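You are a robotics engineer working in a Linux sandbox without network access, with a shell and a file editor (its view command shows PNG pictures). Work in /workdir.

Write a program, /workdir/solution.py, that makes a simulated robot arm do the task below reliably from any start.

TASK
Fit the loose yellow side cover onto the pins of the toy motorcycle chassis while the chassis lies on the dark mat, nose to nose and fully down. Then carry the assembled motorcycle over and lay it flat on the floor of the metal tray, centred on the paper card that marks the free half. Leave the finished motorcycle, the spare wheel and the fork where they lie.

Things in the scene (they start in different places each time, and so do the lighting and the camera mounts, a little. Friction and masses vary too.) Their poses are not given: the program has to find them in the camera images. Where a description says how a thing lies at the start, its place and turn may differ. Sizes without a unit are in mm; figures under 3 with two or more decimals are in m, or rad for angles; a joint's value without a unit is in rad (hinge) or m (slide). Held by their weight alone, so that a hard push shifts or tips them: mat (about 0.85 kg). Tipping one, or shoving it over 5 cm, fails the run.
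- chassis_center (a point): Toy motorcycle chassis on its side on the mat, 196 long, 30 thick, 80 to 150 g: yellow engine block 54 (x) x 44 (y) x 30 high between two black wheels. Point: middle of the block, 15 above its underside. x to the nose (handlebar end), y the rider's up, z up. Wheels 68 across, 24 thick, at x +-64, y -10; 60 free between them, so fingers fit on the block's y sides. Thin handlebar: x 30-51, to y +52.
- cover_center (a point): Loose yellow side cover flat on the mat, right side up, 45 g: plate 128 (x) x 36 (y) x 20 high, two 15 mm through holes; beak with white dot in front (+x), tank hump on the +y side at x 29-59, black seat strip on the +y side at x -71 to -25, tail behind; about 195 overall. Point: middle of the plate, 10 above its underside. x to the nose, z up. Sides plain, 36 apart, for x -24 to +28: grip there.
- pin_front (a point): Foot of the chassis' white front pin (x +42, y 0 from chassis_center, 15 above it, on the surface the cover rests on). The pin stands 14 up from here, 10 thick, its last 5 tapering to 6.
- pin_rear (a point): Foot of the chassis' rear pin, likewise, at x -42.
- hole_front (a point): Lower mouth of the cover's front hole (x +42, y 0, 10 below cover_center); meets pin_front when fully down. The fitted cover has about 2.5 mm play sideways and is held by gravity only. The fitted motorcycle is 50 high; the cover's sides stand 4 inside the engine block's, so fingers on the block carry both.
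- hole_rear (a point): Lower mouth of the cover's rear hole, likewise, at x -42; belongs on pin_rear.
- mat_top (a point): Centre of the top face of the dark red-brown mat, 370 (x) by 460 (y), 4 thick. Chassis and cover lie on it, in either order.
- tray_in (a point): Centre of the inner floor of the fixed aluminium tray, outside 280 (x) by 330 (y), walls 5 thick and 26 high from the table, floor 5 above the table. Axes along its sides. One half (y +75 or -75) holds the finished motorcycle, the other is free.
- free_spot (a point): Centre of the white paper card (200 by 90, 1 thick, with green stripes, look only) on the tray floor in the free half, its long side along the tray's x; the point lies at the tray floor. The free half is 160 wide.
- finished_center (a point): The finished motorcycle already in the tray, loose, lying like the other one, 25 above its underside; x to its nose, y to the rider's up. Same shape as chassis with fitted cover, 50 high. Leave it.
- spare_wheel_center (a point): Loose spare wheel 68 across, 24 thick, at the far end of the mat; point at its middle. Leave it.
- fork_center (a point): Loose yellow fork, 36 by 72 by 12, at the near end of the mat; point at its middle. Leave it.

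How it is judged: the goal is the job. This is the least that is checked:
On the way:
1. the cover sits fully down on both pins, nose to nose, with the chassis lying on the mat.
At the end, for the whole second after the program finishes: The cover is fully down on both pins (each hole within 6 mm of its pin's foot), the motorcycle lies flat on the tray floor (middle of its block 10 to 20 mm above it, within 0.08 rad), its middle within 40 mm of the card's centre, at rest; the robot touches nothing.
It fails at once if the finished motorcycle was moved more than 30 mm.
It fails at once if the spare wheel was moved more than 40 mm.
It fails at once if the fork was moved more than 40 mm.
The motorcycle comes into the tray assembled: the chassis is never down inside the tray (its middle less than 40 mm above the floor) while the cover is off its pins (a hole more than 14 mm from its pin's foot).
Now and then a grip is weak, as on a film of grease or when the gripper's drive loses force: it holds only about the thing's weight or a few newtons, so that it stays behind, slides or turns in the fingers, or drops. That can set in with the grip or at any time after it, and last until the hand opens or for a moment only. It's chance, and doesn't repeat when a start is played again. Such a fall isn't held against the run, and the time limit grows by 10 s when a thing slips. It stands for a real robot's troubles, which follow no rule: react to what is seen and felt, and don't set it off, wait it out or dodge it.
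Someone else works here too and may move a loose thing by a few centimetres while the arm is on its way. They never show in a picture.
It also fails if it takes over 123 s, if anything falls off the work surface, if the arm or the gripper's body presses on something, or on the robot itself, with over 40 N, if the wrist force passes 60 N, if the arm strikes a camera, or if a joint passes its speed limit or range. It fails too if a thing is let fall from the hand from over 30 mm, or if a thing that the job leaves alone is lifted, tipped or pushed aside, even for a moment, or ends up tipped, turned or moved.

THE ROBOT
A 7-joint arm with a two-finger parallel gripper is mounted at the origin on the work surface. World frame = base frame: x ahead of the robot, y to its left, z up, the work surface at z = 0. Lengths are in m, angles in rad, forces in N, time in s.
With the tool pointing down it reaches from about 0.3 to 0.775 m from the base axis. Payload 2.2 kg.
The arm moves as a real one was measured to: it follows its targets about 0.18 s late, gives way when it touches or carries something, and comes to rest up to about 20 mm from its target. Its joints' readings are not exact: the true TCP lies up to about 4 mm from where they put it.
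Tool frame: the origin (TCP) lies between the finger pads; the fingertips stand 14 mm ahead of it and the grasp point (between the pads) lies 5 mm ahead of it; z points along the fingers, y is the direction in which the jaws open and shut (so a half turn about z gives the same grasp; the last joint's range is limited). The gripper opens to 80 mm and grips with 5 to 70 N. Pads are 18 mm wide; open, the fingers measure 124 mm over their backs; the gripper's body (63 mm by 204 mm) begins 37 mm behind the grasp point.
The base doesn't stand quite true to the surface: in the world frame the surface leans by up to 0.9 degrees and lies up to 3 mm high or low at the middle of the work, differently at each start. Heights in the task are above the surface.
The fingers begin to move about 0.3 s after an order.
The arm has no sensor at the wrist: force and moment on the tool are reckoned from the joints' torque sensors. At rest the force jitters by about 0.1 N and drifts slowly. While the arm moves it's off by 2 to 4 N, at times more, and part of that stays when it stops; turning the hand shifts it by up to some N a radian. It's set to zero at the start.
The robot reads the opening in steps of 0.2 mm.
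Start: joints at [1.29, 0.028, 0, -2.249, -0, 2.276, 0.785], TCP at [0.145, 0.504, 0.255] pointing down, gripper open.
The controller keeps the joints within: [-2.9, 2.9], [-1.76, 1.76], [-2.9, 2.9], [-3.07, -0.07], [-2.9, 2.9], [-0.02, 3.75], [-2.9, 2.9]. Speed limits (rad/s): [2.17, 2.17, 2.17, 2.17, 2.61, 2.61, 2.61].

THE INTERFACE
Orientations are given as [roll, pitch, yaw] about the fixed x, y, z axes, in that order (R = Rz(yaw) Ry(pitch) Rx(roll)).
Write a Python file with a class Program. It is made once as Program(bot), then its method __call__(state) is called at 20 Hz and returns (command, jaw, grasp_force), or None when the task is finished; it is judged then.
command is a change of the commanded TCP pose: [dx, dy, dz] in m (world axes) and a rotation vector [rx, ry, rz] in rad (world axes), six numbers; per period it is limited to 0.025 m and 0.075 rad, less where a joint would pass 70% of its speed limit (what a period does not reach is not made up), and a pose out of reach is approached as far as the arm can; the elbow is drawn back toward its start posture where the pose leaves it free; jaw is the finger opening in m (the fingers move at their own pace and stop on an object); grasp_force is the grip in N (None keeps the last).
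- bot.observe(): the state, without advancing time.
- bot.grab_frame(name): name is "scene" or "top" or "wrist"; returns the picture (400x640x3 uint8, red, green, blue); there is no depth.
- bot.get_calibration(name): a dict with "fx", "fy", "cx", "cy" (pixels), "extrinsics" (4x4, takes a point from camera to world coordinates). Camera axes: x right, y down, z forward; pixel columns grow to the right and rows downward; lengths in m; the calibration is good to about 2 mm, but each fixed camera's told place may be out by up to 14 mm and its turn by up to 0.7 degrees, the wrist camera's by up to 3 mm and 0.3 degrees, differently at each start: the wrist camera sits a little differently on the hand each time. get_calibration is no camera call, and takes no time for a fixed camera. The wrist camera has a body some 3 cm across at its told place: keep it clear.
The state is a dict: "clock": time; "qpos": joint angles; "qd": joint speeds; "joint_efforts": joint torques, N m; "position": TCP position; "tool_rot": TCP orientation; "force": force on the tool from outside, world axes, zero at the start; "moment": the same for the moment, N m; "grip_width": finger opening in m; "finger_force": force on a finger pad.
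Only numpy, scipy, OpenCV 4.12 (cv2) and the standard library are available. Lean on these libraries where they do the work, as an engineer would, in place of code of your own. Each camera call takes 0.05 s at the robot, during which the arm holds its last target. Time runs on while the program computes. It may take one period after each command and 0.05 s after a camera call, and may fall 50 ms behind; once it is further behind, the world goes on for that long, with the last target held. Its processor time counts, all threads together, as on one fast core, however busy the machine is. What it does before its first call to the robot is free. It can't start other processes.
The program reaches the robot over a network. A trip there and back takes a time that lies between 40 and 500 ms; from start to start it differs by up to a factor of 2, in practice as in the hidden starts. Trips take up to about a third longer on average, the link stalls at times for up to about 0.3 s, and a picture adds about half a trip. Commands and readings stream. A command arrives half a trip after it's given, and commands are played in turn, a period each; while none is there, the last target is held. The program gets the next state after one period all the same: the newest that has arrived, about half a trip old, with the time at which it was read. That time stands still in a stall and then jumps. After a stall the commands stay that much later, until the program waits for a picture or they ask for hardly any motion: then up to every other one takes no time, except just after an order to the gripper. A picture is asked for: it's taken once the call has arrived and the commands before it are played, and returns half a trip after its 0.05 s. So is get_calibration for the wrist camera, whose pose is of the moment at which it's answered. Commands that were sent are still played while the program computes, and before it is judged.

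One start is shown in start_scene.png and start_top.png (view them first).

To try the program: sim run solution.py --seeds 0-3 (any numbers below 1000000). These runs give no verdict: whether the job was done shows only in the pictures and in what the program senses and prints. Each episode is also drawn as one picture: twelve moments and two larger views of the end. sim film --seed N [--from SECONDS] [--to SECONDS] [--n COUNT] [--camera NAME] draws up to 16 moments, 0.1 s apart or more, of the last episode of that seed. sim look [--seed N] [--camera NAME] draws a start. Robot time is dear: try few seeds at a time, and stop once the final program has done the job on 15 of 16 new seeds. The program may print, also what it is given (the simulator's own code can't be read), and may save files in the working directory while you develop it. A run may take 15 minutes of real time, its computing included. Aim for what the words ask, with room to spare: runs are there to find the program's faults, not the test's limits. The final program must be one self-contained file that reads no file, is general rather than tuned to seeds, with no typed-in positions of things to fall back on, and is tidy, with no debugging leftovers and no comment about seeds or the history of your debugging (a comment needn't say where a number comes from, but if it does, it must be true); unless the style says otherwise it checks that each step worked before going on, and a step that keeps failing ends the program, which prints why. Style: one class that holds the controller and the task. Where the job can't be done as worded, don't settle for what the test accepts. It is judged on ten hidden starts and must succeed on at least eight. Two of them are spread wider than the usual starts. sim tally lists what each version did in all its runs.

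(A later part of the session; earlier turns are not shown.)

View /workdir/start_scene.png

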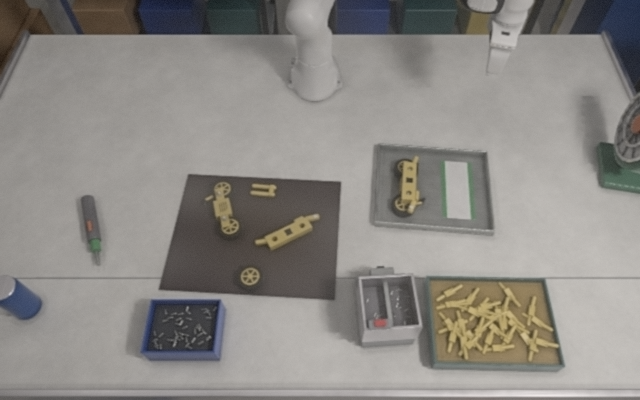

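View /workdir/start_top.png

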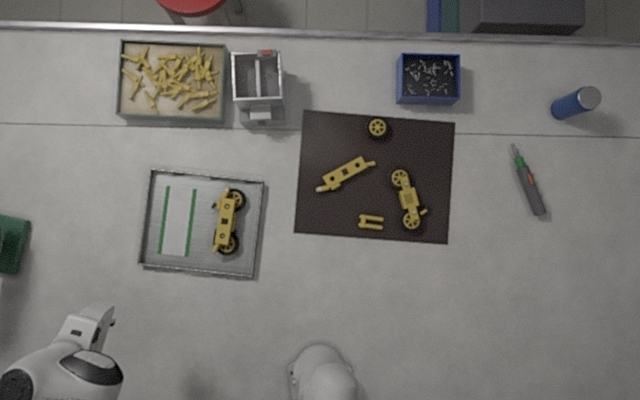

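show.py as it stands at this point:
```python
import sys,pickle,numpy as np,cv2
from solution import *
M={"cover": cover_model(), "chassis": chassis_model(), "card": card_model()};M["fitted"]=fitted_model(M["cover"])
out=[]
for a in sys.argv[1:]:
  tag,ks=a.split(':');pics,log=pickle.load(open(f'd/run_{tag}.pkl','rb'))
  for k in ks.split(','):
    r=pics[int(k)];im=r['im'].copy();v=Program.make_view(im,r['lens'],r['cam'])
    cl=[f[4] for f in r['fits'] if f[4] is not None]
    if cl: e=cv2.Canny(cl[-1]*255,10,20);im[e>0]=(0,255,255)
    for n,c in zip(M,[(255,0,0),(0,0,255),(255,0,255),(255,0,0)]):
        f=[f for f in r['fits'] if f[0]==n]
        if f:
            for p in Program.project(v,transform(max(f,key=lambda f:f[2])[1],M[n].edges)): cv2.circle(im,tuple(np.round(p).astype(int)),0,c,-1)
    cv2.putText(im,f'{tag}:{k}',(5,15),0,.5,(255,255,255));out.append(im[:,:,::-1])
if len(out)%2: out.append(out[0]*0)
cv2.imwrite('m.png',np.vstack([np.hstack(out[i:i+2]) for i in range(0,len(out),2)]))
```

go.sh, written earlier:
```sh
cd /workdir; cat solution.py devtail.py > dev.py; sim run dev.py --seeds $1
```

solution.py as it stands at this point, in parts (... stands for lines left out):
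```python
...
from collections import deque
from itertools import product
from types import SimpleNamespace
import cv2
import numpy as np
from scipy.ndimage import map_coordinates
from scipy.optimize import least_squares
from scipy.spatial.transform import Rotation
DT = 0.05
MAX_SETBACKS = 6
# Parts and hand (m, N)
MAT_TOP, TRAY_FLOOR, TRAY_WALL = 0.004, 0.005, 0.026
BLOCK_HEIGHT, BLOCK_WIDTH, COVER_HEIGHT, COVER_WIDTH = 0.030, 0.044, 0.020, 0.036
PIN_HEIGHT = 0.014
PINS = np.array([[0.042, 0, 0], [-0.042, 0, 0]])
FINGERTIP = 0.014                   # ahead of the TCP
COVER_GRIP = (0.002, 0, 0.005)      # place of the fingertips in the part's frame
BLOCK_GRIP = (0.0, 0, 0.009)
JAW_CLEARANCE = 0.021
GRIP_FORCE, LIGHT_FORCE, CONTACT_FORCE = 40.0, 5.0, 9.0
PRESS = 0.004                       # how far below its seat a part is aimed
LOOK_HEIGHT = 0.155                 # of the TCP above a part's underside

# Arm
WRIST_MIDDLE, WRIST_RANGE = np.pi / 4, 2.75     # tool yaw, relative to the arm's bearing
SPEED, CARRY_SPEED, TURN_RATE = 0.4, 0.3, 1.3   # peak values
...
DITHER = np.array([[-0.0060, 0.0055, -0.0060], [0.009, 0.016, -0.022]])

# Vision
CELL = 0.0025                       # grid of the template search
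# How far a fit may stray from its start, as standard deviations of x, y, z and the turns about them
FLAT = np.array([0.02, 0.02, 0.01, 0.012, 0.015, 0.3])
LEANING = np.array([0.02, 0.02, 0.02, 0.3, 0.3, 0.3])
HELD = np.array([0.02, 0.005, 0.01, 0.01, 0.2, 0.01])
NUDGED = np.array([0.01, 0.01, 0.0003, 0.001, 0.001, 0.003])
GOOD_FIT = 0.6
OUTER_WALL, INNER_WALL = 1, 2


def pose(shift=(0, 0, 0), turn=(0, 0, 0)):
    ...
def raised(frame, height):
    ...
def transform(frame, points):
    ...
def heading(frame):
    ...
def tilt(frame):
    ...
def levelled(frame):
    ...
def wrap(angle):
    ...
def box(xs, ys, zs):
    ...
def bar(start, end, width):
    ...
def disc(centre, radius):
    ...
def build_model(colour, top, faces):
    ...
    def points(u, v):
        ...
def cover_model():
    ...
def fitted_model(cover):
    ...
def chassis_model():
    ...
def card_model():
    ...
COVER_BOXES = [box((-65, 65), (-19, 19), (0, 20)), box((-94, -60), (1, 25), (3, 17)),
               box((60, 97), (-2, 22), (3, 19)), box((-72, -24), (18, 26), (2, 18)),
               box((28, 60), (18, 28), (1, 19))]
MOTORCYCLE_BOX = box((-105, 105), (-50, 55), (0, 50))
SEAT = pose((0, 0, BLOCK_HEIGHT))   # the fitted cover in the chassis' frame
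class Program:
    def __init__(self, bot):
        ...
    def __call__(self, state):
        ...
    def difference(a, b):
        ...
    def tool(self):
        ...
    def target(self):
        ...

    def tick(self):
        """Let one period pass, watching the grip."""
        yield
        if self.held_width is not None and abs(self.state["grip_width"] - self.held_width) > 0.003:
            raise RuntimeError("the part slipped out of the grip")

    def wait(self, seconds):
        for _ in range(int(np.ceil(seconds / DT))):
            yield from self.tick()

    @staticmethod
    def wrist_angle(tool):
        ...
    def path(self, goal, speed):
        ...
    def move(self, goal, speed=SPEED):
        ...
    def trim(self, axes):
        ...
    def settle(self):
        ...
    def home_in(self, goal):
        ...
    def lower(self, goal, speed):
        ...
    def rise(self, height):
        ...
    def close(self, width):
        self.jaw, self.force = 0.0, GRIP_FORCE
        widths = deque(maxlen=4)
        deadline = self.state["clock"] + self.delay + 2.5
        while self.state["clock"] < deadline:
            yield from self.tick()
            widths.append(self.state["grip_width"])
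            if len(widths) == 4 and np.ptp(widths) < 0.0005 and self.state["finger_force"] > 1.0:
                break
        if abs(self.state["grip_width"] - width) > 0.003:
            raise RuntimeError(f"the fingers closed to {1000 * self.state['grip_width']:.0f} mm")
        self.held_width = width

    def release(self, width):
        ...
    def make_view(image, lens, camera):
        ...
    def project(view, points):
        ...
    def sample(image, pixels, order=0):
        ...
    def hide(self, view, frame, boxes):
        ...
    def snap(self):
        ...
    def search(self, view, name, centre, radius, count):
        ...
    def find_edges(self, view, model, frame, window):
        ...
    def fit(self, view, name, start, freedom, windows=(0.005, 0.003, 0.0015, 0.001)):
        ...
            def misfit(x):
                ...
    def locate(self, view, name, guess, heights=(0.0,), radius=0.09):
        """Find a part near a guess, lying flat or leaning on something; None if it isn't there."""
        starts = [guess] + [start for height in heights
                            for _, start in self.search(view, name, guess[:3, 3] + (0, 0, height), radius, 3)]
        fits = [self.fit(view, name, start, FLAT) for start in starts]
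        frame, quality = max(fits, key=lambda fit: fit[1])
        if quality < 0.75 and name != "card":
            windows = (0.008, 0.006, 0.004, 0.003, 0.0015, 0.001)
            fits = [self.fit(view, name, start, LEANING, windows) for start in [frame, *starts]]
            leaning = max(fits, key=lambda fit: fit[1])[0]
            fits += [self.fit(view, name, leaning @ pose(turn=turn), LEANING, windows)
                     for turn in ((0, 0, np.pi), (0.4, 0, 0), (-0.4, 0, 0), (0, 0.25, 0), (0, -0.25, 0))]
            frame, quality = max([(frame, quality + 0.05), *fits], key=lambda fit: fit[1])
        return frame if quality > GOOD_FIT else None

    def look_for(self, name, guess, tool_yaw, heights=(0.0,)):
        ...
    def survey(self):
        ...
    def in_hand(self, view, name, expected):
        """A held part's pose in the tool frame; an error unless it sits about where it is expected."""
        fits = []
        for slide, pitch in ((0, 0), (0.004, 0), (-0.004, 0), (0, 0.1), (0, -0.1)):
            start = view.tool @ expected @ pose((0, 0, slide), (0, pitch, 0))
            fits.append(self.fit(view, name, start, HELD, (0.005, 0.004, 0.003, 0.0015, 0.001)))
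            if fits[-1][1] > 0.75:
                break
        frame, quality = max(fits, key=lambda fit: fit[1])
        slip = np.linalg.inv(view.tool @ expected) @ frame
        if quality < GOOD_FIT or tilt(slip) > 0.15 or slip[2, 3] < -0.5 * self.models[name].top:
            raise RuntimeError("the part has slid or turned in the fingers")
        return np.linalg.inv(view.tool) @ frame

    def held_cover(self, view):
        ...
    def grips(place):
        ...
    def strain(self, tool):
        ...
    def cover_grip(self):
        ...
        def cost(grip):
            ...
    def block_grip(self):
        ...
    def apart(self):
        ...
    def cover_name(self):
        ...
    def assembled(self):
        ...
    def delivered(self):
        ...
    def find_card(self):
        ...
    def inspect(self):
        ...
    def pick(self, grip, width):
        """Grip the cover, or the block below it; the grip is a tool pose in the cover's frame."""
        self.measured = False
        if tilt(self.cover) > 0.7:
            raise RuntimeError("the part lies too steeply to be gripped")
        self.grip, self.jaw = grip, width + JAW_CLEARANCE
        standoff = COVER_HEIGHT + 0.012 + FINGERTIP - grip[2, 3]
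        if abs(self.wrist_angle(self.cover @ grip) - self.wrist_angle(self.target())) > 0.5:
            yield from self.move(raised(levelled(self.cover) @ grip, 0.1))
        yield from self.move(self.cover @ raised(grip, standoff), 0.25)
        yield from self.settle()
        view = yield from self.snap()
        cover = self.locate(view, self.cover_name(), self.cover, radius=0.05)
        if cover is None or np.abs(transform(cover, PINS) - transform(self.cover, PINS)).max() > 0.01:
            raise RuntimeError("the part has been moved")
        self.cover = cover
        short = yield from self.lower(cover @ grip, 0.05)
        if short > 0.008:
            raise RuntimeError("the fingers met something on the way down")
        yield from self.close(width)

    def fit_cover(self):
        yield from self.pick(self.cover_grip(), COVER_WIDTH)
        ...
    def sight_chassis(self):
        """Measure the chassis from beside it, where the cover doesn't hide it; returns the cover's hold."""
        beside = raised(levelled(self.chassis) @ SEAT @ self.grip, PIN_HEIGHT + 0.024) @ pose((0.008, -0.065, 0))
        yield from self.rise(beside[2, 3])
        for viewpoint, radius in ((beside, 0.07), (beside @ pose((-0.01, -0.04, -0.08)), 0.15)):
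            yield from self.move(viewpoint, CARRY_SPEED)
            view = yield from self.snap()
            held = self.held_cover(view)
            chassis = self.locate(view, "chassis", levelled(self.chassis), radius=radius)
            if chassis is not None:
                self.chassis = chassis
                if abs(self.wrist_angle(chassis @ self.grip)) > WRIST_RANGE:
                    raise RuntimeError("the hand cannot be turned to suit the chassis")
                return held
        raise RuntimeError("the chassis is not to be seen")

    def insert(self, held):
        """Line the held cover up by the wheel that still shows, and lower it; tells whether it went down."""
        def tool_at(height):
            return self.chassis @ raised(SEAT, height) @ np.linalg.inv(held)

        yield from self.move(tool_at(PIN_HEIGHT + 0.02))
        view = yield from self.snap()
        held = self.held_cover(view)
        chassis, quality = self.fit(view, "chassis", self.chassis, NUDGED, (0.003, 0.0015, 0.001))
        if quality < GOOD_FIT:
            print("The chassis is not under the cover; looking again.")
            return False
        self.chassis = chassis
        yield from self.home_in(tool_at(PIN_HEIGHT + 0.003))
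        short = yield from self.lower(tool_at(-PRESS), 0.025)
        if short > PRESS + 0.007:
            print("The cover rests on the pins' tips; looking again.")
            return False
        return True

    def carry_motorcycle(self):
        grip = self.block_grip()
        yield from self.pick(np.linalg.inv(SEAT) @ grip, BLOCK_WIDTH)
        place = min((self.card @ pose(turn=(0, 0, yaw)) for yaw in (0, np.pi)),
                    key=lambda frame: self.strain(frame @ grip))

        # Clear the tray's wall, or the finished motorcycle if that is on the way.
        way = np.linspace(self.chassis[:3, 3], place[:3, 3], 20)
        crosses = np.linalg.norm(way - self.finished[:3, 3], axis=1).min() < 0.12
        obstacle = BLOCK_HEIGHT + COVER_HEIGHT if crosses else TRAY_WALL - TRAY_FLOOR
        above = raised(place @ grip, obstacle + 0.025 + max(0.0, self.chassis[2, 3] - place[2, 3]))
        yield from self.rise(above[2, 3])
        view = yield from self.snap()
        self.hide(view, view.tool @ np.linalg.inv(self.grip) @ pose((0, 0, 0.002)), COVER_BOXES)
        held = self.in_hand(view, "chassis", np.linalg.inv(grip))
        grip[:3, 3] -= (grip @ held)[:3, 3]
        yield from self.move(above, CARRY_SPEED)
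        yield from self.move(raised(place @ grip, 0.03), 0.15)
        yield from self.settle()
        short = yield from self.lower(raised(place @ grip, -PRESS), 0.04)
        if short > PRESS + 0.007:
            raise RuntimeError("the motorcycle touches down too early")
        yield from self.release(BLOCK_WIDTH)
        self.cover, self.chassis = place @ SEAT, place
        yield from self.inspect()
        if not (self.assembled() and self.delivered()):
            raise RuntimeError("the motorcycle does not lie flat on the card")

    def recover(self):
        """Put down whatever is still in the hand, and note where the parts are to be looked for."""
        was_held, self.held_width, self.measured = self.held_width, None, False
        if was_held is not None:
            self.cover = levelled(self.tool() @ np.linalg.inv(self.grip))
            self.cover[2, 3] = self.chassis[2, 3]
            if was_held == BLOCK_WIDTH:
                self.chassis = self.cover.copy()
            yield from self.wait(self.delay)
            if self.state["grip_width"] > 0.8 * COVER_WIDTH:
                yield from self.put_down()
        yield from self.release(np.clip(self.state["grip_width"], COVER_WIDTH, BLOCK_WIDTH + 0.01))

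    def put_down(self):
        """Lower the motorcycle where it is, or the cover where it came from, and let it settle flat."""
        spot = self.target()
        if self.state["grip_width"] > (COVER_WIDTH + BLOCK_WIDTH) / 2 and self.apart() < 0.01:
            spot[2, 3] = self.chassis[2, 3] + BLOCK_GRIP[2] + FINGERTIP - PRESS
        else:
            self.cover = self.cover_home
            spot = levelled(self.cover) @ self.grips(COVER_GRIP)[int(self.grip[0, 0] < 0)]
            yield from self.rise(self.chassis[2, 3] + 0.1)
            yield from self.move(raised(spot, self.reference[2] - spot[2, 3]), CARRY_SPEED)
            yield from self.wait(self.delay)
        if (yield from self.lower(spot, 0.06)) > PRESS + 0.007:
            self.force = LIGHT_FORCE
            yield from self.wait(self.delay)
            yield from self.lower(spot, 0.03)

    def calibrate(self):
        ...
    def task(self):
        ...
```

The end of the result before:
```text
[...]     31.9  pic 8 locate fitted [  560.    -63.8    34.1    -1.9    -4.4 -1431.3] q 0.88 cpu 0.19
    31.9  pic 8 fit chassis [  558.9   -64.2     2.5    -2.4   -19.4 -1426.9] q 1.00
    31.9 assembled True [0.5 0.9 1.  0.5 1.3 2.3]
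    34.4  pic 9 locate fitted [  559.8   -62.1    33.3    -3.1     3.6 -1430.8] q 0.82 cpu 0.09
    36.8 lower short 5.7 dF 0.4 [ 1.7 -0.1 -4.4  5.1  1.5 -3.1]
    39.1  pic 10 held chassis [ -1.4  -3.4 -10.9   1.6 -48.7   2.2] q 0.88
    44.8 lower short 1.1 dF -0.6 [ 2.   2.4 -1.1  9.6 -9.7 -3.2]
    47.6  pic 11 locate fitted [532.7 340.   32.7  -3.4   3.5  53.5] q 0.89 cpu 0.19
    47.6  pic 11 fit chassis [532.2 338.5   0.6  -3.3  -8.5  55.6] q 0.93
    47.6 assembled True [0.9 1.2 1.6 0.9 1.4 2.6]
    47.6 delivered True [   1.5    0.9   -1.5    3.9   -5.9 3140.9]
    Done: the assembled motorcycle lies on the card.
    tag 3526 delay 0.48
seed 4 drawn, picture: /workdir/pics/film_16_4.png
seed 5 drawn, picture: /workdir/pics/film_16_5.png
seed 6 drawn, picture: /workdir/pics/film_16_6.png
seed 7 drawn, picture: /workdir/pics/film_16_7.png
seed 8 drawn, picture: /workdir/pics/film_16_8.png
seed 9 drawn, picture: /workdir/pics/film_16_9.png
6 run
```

```bash
cd /workdir; python3 show.py 5643:3,4,7 3526:7; python3 - <<'E'
import pickle,numpy as np
np.set_printoptions(precision=2,suppress=True,linewidth=200)
p,l=pickle.load(open('/workdir/d/run_5643.pkl','rb'))
for r in p[2:5]: print(r['st']['qpos'],r['st']['tool_rot'],r['st']['position'],[round(f[2],2) for f in r['fits']])
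p,l=pickle.load(open('/workdir/d/run_3526.pkl','rb'));print([(round(f[2],3),round(np.arctan2(f[1][1,0],f[1][0,0]),2)) for f in p[7]['fits']])
E
```

View /workdir/m.png

```text
[-0.27  0.08 -0.24 -2.49  0.02  2.55 -2.74] [-3.14 -0.02  3.01] [ 0.41 -0.23  0.16] [np.float64(0.91), np.float64(0.91), np.float64(0.52), np.float64(0.44)]
[-0.44  0.38 -0.06 -2.43  0.03  2.79 -2.77] [-3.14 -0.02  3.03] [ 0.42 -0.23  0.05] [np.float64(0.87), np.float64(0.88), np.float64(0.52), np.float64(0.08)]
[ 0.07  0.2  -0.1  -2.57  0.06  2.77 -0.11] [-3.14  0.    0.8 ] [ 0.45 -0.02  0.09] [np.float64(0.16), np.float64(0.15), np.float64(0.15), np.float64(0.33), np.float64(0.15)]
[(np.float64(0.808), np.float64(-1.43)), (np.float64(0.828), np.float64(-1.43)), (np.float64(0.831), np.float64(1.71)), (np.float64(0.134), np.float64(1.0))]
```

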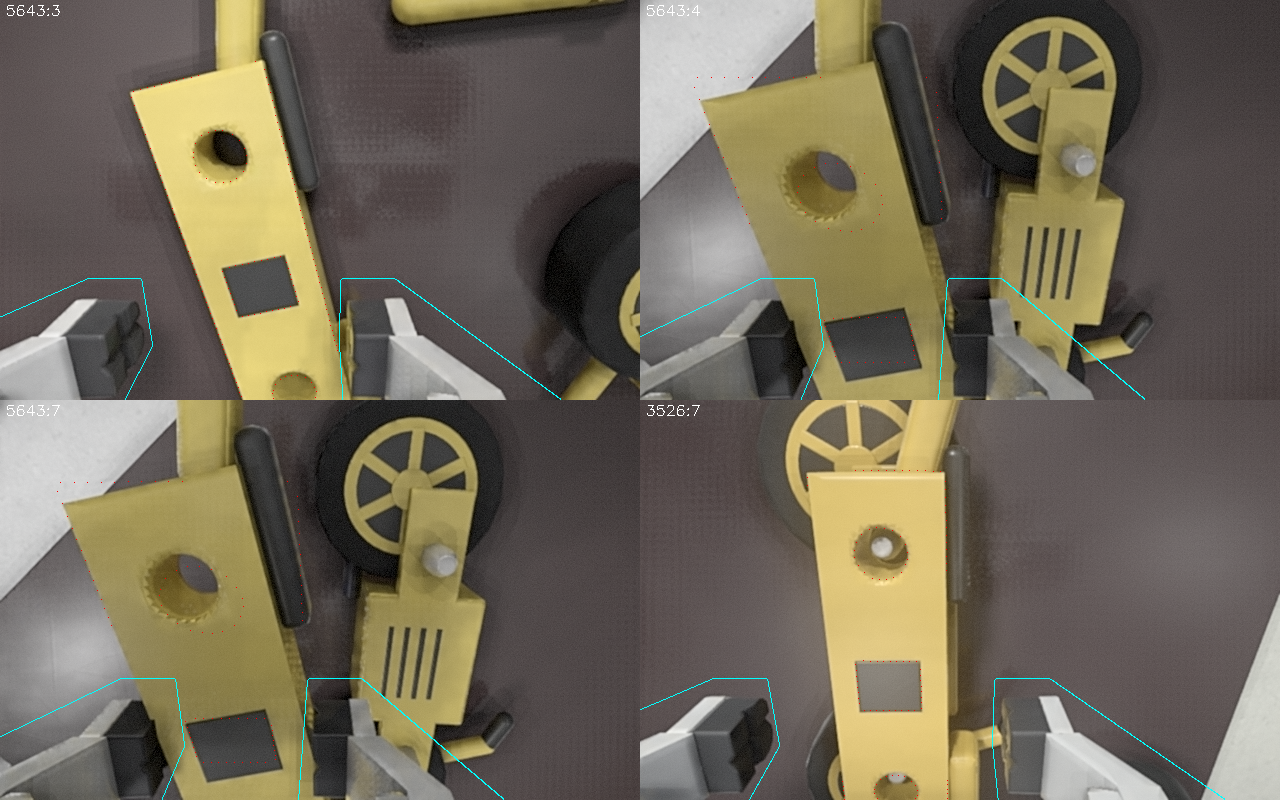

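```bash
cd /workdir; python3 - <<'E'
s=open('solution.py').read()
def R(a,b):
    global s
    assert a in s,a
    s=s.replace(a,b)
def B(a,b,new):
    global s
    i=s.index(a);j=s.index(b,i);s=s[:i]+new+s[j:]
R("BLOCK_GRIP = (0.0, 0, 0.009)","BLOCK_GRIP = (0.0, 0, 0.006)")
R('''        if self.held_width is not None and abs(self.state["grip_width"] - self.held_width) > 0.003:''','''        if self.held_width is not None and not self.spans(self.held_width):''')
R('''        if abs(self.state["grip_width"] - width) > 0.003:''','''        if not self.spans(width):''')
R('''    def wait(self''','''    def spans(self, width):
        """Whether the fingers stand as on a part this wide, gripped square or a little askew."""
        return -0.003 < self.state["grip_width"] - width < 0.008

    def wait(self''')
R('''        yield from self.close(width)
''','''        yield from self.close(width)
        skew = wrap(self.reference[5] - heading(cover @ grip))    # where the last joint's range ran out
        self.grip = pose(turn=(0, 0, skew)) @ grip
''')
B("        for slide, pitch in","            fits.append",'''        square = wrap(2 * heading(expected)) / 2    # the turn with which the jaws may have squared it up
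        for slide, pitch, yaw in ((0, 0, 0), (0.004, 0, 0), (-0.004, 0, 0), (0, 0.1, 0), (0, -0.1, 0),
                                  (0, 0, square / 2), (0, 0, square)):
            start = view.tool @ expected @ pose((0, 0, slide), (0, pitch, yaw))
''')
R("HELD = np.array([0.02, 0.005, 0.01, 0.01, 0.2, 0.01])","HELD = np.array([0.02, 0.005, 0.01, 0.01, 0.2, 0.02])")
R('''        beside = raised(levelled(self.chassis) @ SEAT @ self.grip, PIN_HEIGHT + 0.024) @ pose((0.008, -0.065, 0))
''','''        facing = np.sign(self.grip[0, 0])
        aside = pose((0.008 * facing, 0.065 * facing, PIN_HEIGHT + 0.024))
        beside = levelled(self.chassis) @ SEAT @ aside @ self.grip
''')
R('''        frame, quality = max(fits, key=lambda fit: fit[1])
        if quality < 0.75 and''','''
        def merit(fit):
            """The plate looks the same both ways round, so in doubt its nose is taken to be where it was."""
            return fit[1] + 0.1 * (fit[0][:3, 0] @ guess[:3, 0] > 0)

        frame, quality = max(fits, key=merit)
        if quality < 0.75 and''')
R("leaning = max(fits, key=lambda fit: fit[1])[0]","leaning = max(fits, key=merit)[0]")
R("max([(frame, quality + 0.05), *fits], key=lambda fit: fit[1])","max([(frame, quality + 0.05), *fits], key=merit)")
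R('''        if short > PRESS + 0.007:
            print(''','''        if short > PRESS + 0.009:
            print(''')
R('''        short = yield from self.lower(raised(place @ grip, -PRESS), 0.04)
        if short > PRESS + 0.007:''','''        short = yield from self.lower(raised(place @ grip, -2 * PRESS), 0.04)
        if short > 2 * PRESS + 0.007:''')
R('''        if self.state["grip_width"] > (COVER_WIDTH + BLOCK_WIDTH) / 2 and self.apart() < 0.01:''','''        if whole:''')
R("    def put_down(self):","    def put_down(self, whole):")
R("yield from self.put_down()",'yield from self.put_down(was_held == BLOCK_WIDTH and self.state["grip_width"] > BLOCK_WIDTH - 0.003)')
R('''self.cover = self.cover_home
            spot = levelled(self.cover) @ self.grips(COVER_GRIP)[int(self.grip[0, 0] < 0)]''','''self.cover = self.cover_home
            spot = levelled(self.cover) @ self.grip
            spot[2, 3] = self.cover[2, 3] + COVER_GRIP[2] + FINGERTIP''')
open('solution.py','w').write(s)
E
cat >> devtail.py <<'E'
    def release(s,w):
        s.say('release; max q7 %.2f'%max(abs(l[0]['qpos'][6]) for l in s.log));yield from super().release(w)
E
cat > f.sh <<'E'
grep -v -e settle -e closed -e 'delivered False' -e drawn $1
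E
sh go.sh 6 > o1.txt; sh f.sh o1.txt; sh go.sh 10-15 > o2.txt; sh f.sh o2.txt
```

```text
seed 6: ran (50.58 s, 1.77 s of it while the program computed)
  peaks (forces smoothed over 0.04 s; joint_speed as a share of its limit): {'wrist_N': 7.4, 'joint_speed': 0.5}
  printed:
    4.0  pic 1 locate card [450.6 209.7   8.8  -6.1   3.3  31.8] q 1.00 cpu 0.13
    9.6  pic 2 locate cover [ 417.1 -234.2    9.4   -4.1   19.1  110.9] q 0.91 cpu 0.11
    13.4  pic 3 locate cover [ 418.6 -230.6    8.8   -3.     8.5  117. ] q 0.88 cpu 0.10
    15.2 lower short 1.7 dF 0.8 [ 1.8 -1.4 -1.9 -2.8 -4.8 -4.2]
    21.4  pic 4 held fitted [   0.8    0.9   -0.6    5.6  -33.2 -208.7] q 0.93
    21.4  pic 4 locate chassis [  484.8   -63.4     6.8   -18.9   -18.2 -2397.6] q 0.97 cpu 0.12
    23.2  pic 5 held fitted [   0.6    0.8   -0.6    2.9  -32.3 -211.4] q 0.84
    23.2  pic 5 fit chassis [  485.9   -62.6     6.9   -18.9   -18.1 -2395.8] q 1.00
    26.9 home 3.7s [-0.7  0.1 -3.4 -1.8 -7.4 -2. ] dz 2.9 bias [ 4.2 -2.3  1.6  0.8  5.6 -3.3]
    28.9 lower short 3.1 dF -1.1 [ 0.8  0.  -3.2 -0.6 -6.9  2. ]
    28.9 release; max q7 2.78
    31.9  pic 6 locate fitted [  485.4   -65.1    38.9    -1.3   -18.8 -2412.1] q 0.80 cpu 0.24
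    31.9  pic 6 fit chassis [  485.5   -65.6     7.     -0.4   -23.6 -2396.7] q 1.00
    31.9 assembled True [ 0.5 -1.1  1.6  0.5  0.2  2. ]
    34.8  pic 7 locate fitted [  486.4   -62.9    38.5    -2.1    -2.2 -2417.7] q 0.78 cpu 0.10
    37.4 lower short 2.8 dF -4.5 [ 1.  -0.2 -3.1 -1.5 -4.7  5. ]
    40.0  pic 8 held chassis [ 0.1 -1.8 -6.1 -0.   7.6  3.3] q 0.88
    45.7 lower short 5.4 dF 2.9 [-0.2  0.1 -5.5  0.9  2.5  2.6]
    45.7 release; max q7 2.78
    48.8  pic 9 locate fitted [  451.9   204.7    41.6    -0.8    -5.4 -3107.5] q 0.87 cpu 0.22
    48.8  pic 9 fit chassis [  451.5   204.4     7.8    -0.2   -18.7 -3091. ] q 0.93
    48.8 assembled True [ 0.2 -1.   3.2  0.2  0.4  4.4]
    48.8 delivered True [    0.7    -5.4    -1.     -6.2   -15.2 -3122.7]
    Done: the assembled motorcycle lies on the card.
    tag 5643 delay 0.61
1 run
seed 10: ran (44.22 s, 1.57 s of it while the program computed)
  peaks (forces smoothed over 0.04 s; joint_speed as a share of its limit): {'wrist_N': 8.29, 'joint_speed': 0.48}
  printed:
    3.6  pic 1 locate card [442.6 187.6   5.5 -12.5   0.8 -24.4] q 1.00 cpu 0.14
    5.5  pic 2 locate cover [ 539.6  -73.9    4.4    2.4   -4.7 -809.5] q 0.92 cpu 0.13
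    8.8  pic 3 locate cover [ 539.5  -71.5    3.6   -4.1    3.5 -806.7] q 0.91 cpu 0.10
    10.4 lower short 2.7 dF -0.8 [ 3.  -1.  -2.9 -1.6 -2.2 -2.2]
    16.6  pic 4 held fitted [ 1.5  1.8 -1.4 -2.2  5.9 -0.9] q 0.89
    16.6  pic 4 locate chassis [ 456.5 -289.8   -0.5   10.6    8.8 1782.1] q 0.90 cpu 0.14
    18.3  pic 5 held fitted [ 1.6  1.8 -1.3 -1.4  5.6 -2.7] q 0.81
    18.3  pic 5 fit chassis [ 456.4 -288.7   -0.2   10.6    8.6 1783.5] q 1.00
    21.6 home 3.3s [-0.9  0.8 -3.   2.5 -0.6  1.1] dz 1.7 bias [  3.2  -3.9   2.4 -13.   -5.9   2.8]
    23.5 lower short 7.9 dF 4.1 [ 0.7  1.1 -7.9  4.5  3.2  0.6]
    23.5 release; max q7 1.60
    26.2  pic 6 locate fitted [ 454.6 -292.    33.1   -1.     2.9 1783.4] q 0.83 cpu 0.20
    26.2  pic 6 fit chassis [ 454.8 -290.4    0.7    1.3   11.2 1781.1] q 0.99
    26.2 assembled True [-1.8  0.7  2.7 -1.8  0.5  2. ]
    28.6  pic 7 locate fitted [ 456.1 -290.3   33.1    2.7   -3.2 1784. ] q 0.79 cpu 0.09
    31.1 lower short 3.3 dF 1.1 [ 2.1 -1.  -3.4  4.3  0.3 -2.6]
    33.5  pic 8 held chassis [  3.6   2.   -9.6   0.8 -44.5   4.6] q 0.90
    39.6 lower short 4.5 dF 1.3 [ 0.2  1.7 -4.6  5.  -2.7 -2.4]
    39.6 release; max q7 1.83
    42.5  pic 9 locate fitted [ 447.4  182.5   35.5   -1.8    5.7 3114.8] q 0.84 cpu 0.21
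    42.5  pic 9 fit chassis [ 445.2  183.1    4.3   -0.8   10.3 3114.6] q 0.99
    42.5 assembled True [-2.5  0.5  1.3 -2.5  0.5  0.9]
    42.5 delivered True [   2.7   -4.4   -1.3  -13.3   11.2 3138.9]
    Done: the assembled motorcycle lies on the card.
    tag 3565 delay 0.49
seed 11: ran (48.11 s, 1.61 s of it while the program computed)
  peaks (forces smoothed over 0.04 s; joint_speed as a share of its limit): {'wrist_N': 7.6, 'joint_speed': 0.44}
  printed:
    3.7  pic 1 locate card [395.  159.2  -2.3  -8.4  -4.1 -62.6] q 1.00 cpu 0.14
    6.7  pic 2 locate cover [ 568.5 -334.3    4.3   -1.8   33.4 1721.5] q 0.92 cpu 0.13
    10.2  pic 3 locate cover [ 570.1 -331.     2.9    1.6    9.  1730. ] q 0.89 cpu 0.11
    11.9 lower short 3.9 dF -0.2 [ 4.  -2.8 -4.5  1.9 -4.3  6.5]
    19.8  pic 4 held fitted [-2.   0.5 -3.2 -1.9 -2.1  2.4] q 0.93
    19.8  pic 4 locate chassis [ 607.4 -100.9   -1.6  -21.4  -15.4 -126.4] q 0.98 cpu 0.13
    21.6  pic 5 held fitted [-2.   0.5 -3.2 -1.8  0.2  1.7] q 0.87
    21.6  pic 5 fit chassis [ 605.4 -101.4   -1.7  -21.3  -15.4 -126.4] q 1.00
    25.7 home 4.1s [ 1.3 -0.1 -3.1 -0.3  2.2 -1.5] dz 0.2 bias [  4.6  -2.4   5.   -3.1 -10.6   3.1]
    27.5 lower short 7.6 dF 2.4 [ 0.7  0.6 -7.6 -0.4  0.  -0.8]
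    27.5 release; max q7 2.35
    30.3  pic 6 locate fitted [ 604.1 -103.6   30.7   -2.5    5.1 -127.4] q 0.94 cpu 0.20
    30.3  pic 6 fit chassis [ 605.4 -101.9    0.9   -1.8   -7.4 -129.2] q 1.00
    30.3 assembled True [-0.8 -1.8 -0.7 -0.8 -2.   0.3]
    32.9  pic 7 locate fitted [ 603.8 -101.8   31.6   -4.9   11.8 -130.9] q 0.89 cpu 0.09
    35.4 lower short 4.6 dF 0.6 [ 1.8 -0.1 -4.9  1.2 -1.2 -3.6]
    37.9  pic 8 held chassis [  1.4  -3.5 -10.5   2.  -35.    8.2] q 0.84
    43.4 lower short 4.2 dF -0.6 [ 4.2  2.5 -4.2  2.9 -0.7  3.7]
    43.4 release; max q7 2.39
    46.4  pic 9 locate fitted [390.3 156.7  28.4  -0.4   6.6 -62.1] q 0.91 cpu 0.20
    46.4  pic 9 fit chassis [391.7 158.2  -1.7   1.4  -6.6 -67.5] q 1.00
    46.4 assembled True [-1.1 -1.3 -0.5 -1.1 -1.7  0.6]
    46.4 delivered True [-3.2 -1.3  0.7  9.7 -2.5 -4.9]
    Done: the assembled motorcycle lies on the card.
    tag 1225 delay 0.53
seed 12: ran (48.25 s, 1.58 s of it while the program computed)
  peaks (forces smoothed over 0.04 s; joint_speed as a share of its limit): {'wrist_N': 8.65, 'joint_speed': 0.36}
  printed:
    3.9  pic 1 locate card [ 479.4  370.1    5.    -9.9  -21.5 -137.3] q 1.00 cpu 0.15
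    6.2  pic 2 locate cover [ 474.6   68.1    9.3    5.1  -29.8 -105.2] q 0.89 cpu 0.13
    9.4  pic 3 locate cover [ 473.    70.8    7.2   -1.    -7.9 -100.4] q 0.89 cpu 0.11
    11.2 lower short 1.9 dF 0.1 [ 3.9 -0.1 -2.4 -0.1 -0.1 -7.3]
    16.1  pic 4 held fitted [  1.6   0.   -1.3  -1.7   3.7 -10.8] q 0.88
    16.1  pic 4 locate chassis [  527.8  -159.8     6.5    17.      4.9 -2061.3] q 0.89 cpu 0.14
    17.9  pic 5 held fitted [  1.7   0.1  -1.3   0.6   2.6 -11.3] q 0.87
    17.9  pic 5 fit chassis [  527.2  -161.9     6.7    17.1     4.7 -2055.3] q 0.98
    21.9 home 4.0s [ 1.1 -0.6  1.9  0.9  4.   1.1] dz -0.5 bias [ 3.8 -2.8  0.9  7.5 -9.8 -2.9]
    24.0 lower short 6.7 dF 3.7 [ 0.5  0.9 -6.7  2.   3.1  2.2]
    24.0 release; max q7 2.51
    27.0  pic 6 locate fitted [  525.6  -165.2    39.7     1.4    -5.4 -2055.5] q 0.93 cpu 0.21
    27.0  pic 6 fit chassis [  526.4  -163.      7.1     5.9    -7.5 -2051.8] q 1.00
    27.0 assembled True [2.6 0.4 2.4 2.6 0.7 2.6]
    29.8  pic 7 locate fitted [  526.   -163.2    39.1     3.4   -16.5 -2053.4] q 0.88 cpu 0.09
    32.4 lower short 2.3 dF 1.3 [ 2.1  0.4 -3.2 -4.   2.5  0.9]
    34.9  pic 8 held chassis [ -3.5   0.3  -5.6   2.1 -38.4   5.2] q 0.94
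    43.4 lower short 4.7 dF -0.1 [ 4.1  3.4 -4.7  7.7 -9.7 -6.7]
    43.4 release; max q7 2.56
    46.5  pic 9 locate fitted [ 478.3  364.7   35.1    1.3   -9.9 -125.6] q 0.92 cpu 0.19
    46.5  pic 9 fit chassis [ 476.2  364.1    3.4   -0.   -13.  -127.9] q 1.00
    46.5 assembled True [2.4 1.  1.5 2.4 0.8 1.8]
    46.5 delivered True [-2.5 -6.4 -1.6 10.   8.4  9.4]
    Done: the assembled motorcycle lies on the card.
    tag 601 delay 0.57
seed 13: ran (44.58 s, 1.8 s of it while the program computed)
  peaks (forces smoothed over 0.04 s; joint_speed as a share of its limit): {'wrist_N': 8.63, 'joint_speed': 0.48}
  printed:
    3.5  pic 1 locate card [  461.3   273.2     5.1     3.8    -5.5 -3117.4] q 1.00 cpu 0.15
    5.9  pic 2 locate cover [ 494.6  -87.6    6.3    2.7   -7.  -542.5] q 0.94 cpu 0.13
    9.0  pic 3 locate cover [ 494.2  -84.2    5.2   -6.7   10.8 -539.4] q 0.89 cpu 0.11
    10.7 lower short 3.0 dF 0.0 [  2.9  -1.   -3.   -2.8   0.7 -10.1]
    16.1  pic 4 held fitted [ 1.1 -1.3 -1.5 -2.2  8.8 -4.7] q 0.90
    16.1  pic 4 locate chassis [ 477.5 -252.9    2.1   11.3   13.6 1547.9] q 0.97 cpu 0.16
    17.8  pic 5 held fitted [ 1.2 -1.3 -1.4 -1.6 10.5 -2.8] q 0.84
    17.8  pic 5 fit chassis [ 477.2 -252.2    2.    11.4   13.6 1550. ] q 1.00
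    21.0 home 3.2s [-0.6  0.8 -3.3  4.  -1.7  3.2] dz 2.6 bias [  3.3  -3.8   1.7 -14.9  -4.6  -0.7]
    22.9 lower short 7.2 dF 9.6 [ 0.3  1.1 -3.5  6.9  4.1  3.9]
    22.9 release; max q7 1.26
    25.7  pic 6 locate fitted [ 476.3 -255.3   33.8   -0.3    5.9 1538.5] q 0.85 cpu 0.20
    25.7  pic 6 fit chassis [ 476.3 -253.4    2.1    0.9   19.2 1546.3] q 1.00
    25.7 assembled True [-2.5 -0.3  2.3 -2.5  0.3  1.1]
    28.2  pic 7 locate fitted [ 477.7 -253.5   35.1    0.7    3.2 1543. ] q 0.78 cpu 0.26
    30.8 lower short 2.8 dF -1.9 [ 2.  -0.6 -2.8  6.7  0.6  1.5]
    33.1  pic 8 held chassis [ 3.  -1.2 -4.6  0.4 -4.7 11.3] q 0.98
    39.7 lower short 8.3 dF 5.7 [-1.3  0.9 -8.3 -1.5  4.7 -2.9]
    39.7 release; max q7 1.78
    42.9  pic 9 locate fitted [  466.6   270.     37.3     0.1    -0.5 -3119.7] q 0.91 cpu 0.21
    42.9  pic 9 fit chassis [  464.6   269.8     5.6     1.6    10.1 -3114.5] q 1.00
    42.9 assembled True [-2.3 -0.3  2.2 -2.3  0.1  1.3]
    42.9 delivered True [-3.3  3.5  0.5 -2.3 15.7  2.9]
    Done: the assembled motorcycle lies on the card.
    tag 1653 delay 0.49
seed 14: ran (48.25 s, 1.59 s of it while the program computed)
  peaks (forces smoothed over 0.04 s; joint_speed as a share of its limit): {'wrist_N': 5.05, 'joint_speed': 0.4}
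  printed:
    3.6  pic 1 locate card [504.8 357.8   3.8  -9.7 -15.8   4.9] q 1.00 cpu 0.11
    7.5  pic 2 locate cover [  571.2  -269.1     8.      2.2   -21.8 -2759.3] q 0.92 cpu 0.12
    11.2  pic 3 locate cover [  573.1  -266.7     7.2     4.5     2.2 -2756. ] q 0.84 cpu 0.10
    12.9 lower short 2.6 dF 0.5 [ 1.9 -1.4 -3.   1.6 -5.6  7.9]
    19.0  pic 4 held fitted [-1.3 -0.4 -1.6  3.8 20.2 19.3] q 0.91
    19.0  pic 4 locate chassis [ 568.5 -101.5    4.5   -5.9   -4.9  326.2] q 0.89 cpu 0.11
    20.7  pic 5 held fitted [-1.6 -0.4 -1.8  4.  28.3 15.7] q 0.82
    20.7  pic 5 fit chassis [569.7 -99.9   4.4  -5.9  -4.9 326.6] q 1.00
    24.5 home 3.8s [ 0.   0.1 -5.3 -0.  -1.3 -2. ] dz 3.0 bias [ 3.7 -2.2  4.6 -5.6  2.3  1.4]
    26.4 lower short 5.7 dF 0.5 [ 1.  -0.  -5.7 -0.  -1.5  0.1]
    26.4 release; max q7 2.68
    29.2  pic 6 locate fitted [ 567.8 -102.1   35.8   -1.3    3.1  337. ] q 0.84 cpu 0.20
    29.2  pic 6 fit chassis [ 568.4 -102.7    4.7    4.6   11.7  326.9] q 0.99
    29.2 assembled True [-0.8  1.3  1.5 -0.8  0.5  0.8]
    31.8  pic 7 locate fitted [ 568.5 -100.3   36.5   -4.9    0.3  342. ] q 0.78 cpu 0.09
    34.3 lower short 5.3 dF -0.9 [ 1.5 -0.6 -5.   6.3  0.  -1.8]
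    36.9  pic 8 held chassis [  1.9  -0.7  -8.3   1.1 -44.1  -8.7] q 0.94
    43.6 lower short 3.3 dF 1.3 [ 1.3  2.2 -3.3  6.   0.1  1.7]
    43.6 release; max q7 2.68
    46.5  pic 9 locate fitted [503.3 354.5  33.8  -2.3   3.9  -1. ] q 0.86 cpu 0.21
    46.5  pic 9 fit chassis [504.6 353.9   1.9  -0.8  -0.7 -13.4] q 0.99
    46.5 assembled True [-1.3  1.1  1.7 -1.3  0.1  2. ]
    46.5 delivered True [ -0.3  -3.9  -1.9   8.6  15.3 -18.1]
    Done: the assembled motorcycle lies on the card.
    tag 8664 delay 0.56
seed 15: ran (49.12 s, 1.58 s of it while the program computed)
  peaks (forces smoothed over 0.04 s; joint_speed as a share of its limit): {'wrist_N': 5.28, 'joint_speed': 0.42}
  printed:
    3.7  pic 1 locate card [465.4 285.5   7.   -1.1  -7.7  29.9] q 0.97 cpu 0.13
    8.1  pic 2 locate cover [  456.4  -362.9     0.4     3.2   -12.9 -2962.4] q 0.91 cpu 0.12
    11.6  pic 3 locate cover [  457.8  -361.3    -0.8    -2.8    11.4 -2956.9] q 0.88 cpu 0.10
    13.4 lower short 2.6 dF 0.6 [ 1.7 -2.2 -3.2 -0.4 -5.   7.7]
    19.9  pic 4 held fitted [-2.5  3.5 -1.9  2.4 27.6 16.6] q 0.87
    19.9  pic 4 locate chassis [ 458.9 -222.5   -1.     3.     8.6  467.6] q 0.92 cpu 0.12
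    21.7  pic 5 held fitted [-2.2  3.5 -1.6  3.5 29.4 17. ] q 0.77
    21.7  pic 5 fit chassis [ 460.4 -220.3   -1.1    3.     8.6  465.4] q 1.00
    25.5 home 3.8s [-0.3  0.4 -5.2 -2.1 -7.  -1.1] dz 2.7 bias [ 3.5 -3.4  3.6 -7.   3.2  1.7]
    27.4 lower short 6.1 dF 3.4 [ 0.7  0.2 -6.1 -0.3 -2.6  1.5]
    27.4 release; max q7 2.67
    30.2  pic 6 locate fitted [ 458.7 -222.6   30.8   -1.1    9.3  474.1] q 0.85 cpu 0.21
    30.2  pic 6 fit chassis [ 458.4 -222.8   -1.7    0.1   19.3  461.6] q 1.00
    30.2 assembled True [-0.3  0.5  2.9 -0.3 -0.5  2.1]
    32.8  pic 7 locate fitted [ 461.4 -221.    31.7   -1.5   -2.6  475.4] q 0.78 cpu 0.09
    35.4 lower short 5.3 dF -0.4 [ 1.  -0.8 -5.3  7.1 -1.9 -0.7]
    37.8  pic 8 held chassis [  0.9   2.8 -10.6   0.4 -47.3  -3.8] q 0.91
    44.5 lower short 2.4 dF 0.7 [ 1.7  1.6 -2.4  6.5 -4.5  4.3]
    44.5 release; max q7 2.67
    47.4  pic 9 locate fitted [463.3 281.6  37.4  -1.1   4.7  29.1] q 0.90 cpu 0.22
    47.4  pic 9 fit chassis [463.8 281.7   5.5   2.2   2.7  15.6] q 0.99
    47.4 assembled True [-0.6  0.6  1.8 -0.6 -0.6  1.9]
    47.4 delivered True [ -1.7  -3.7  -1.4   3.2  10.5 -14.3]
    Done: the assembled motorcycle lies on the card.
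    tag 9333 delay 0.55
6 run
```

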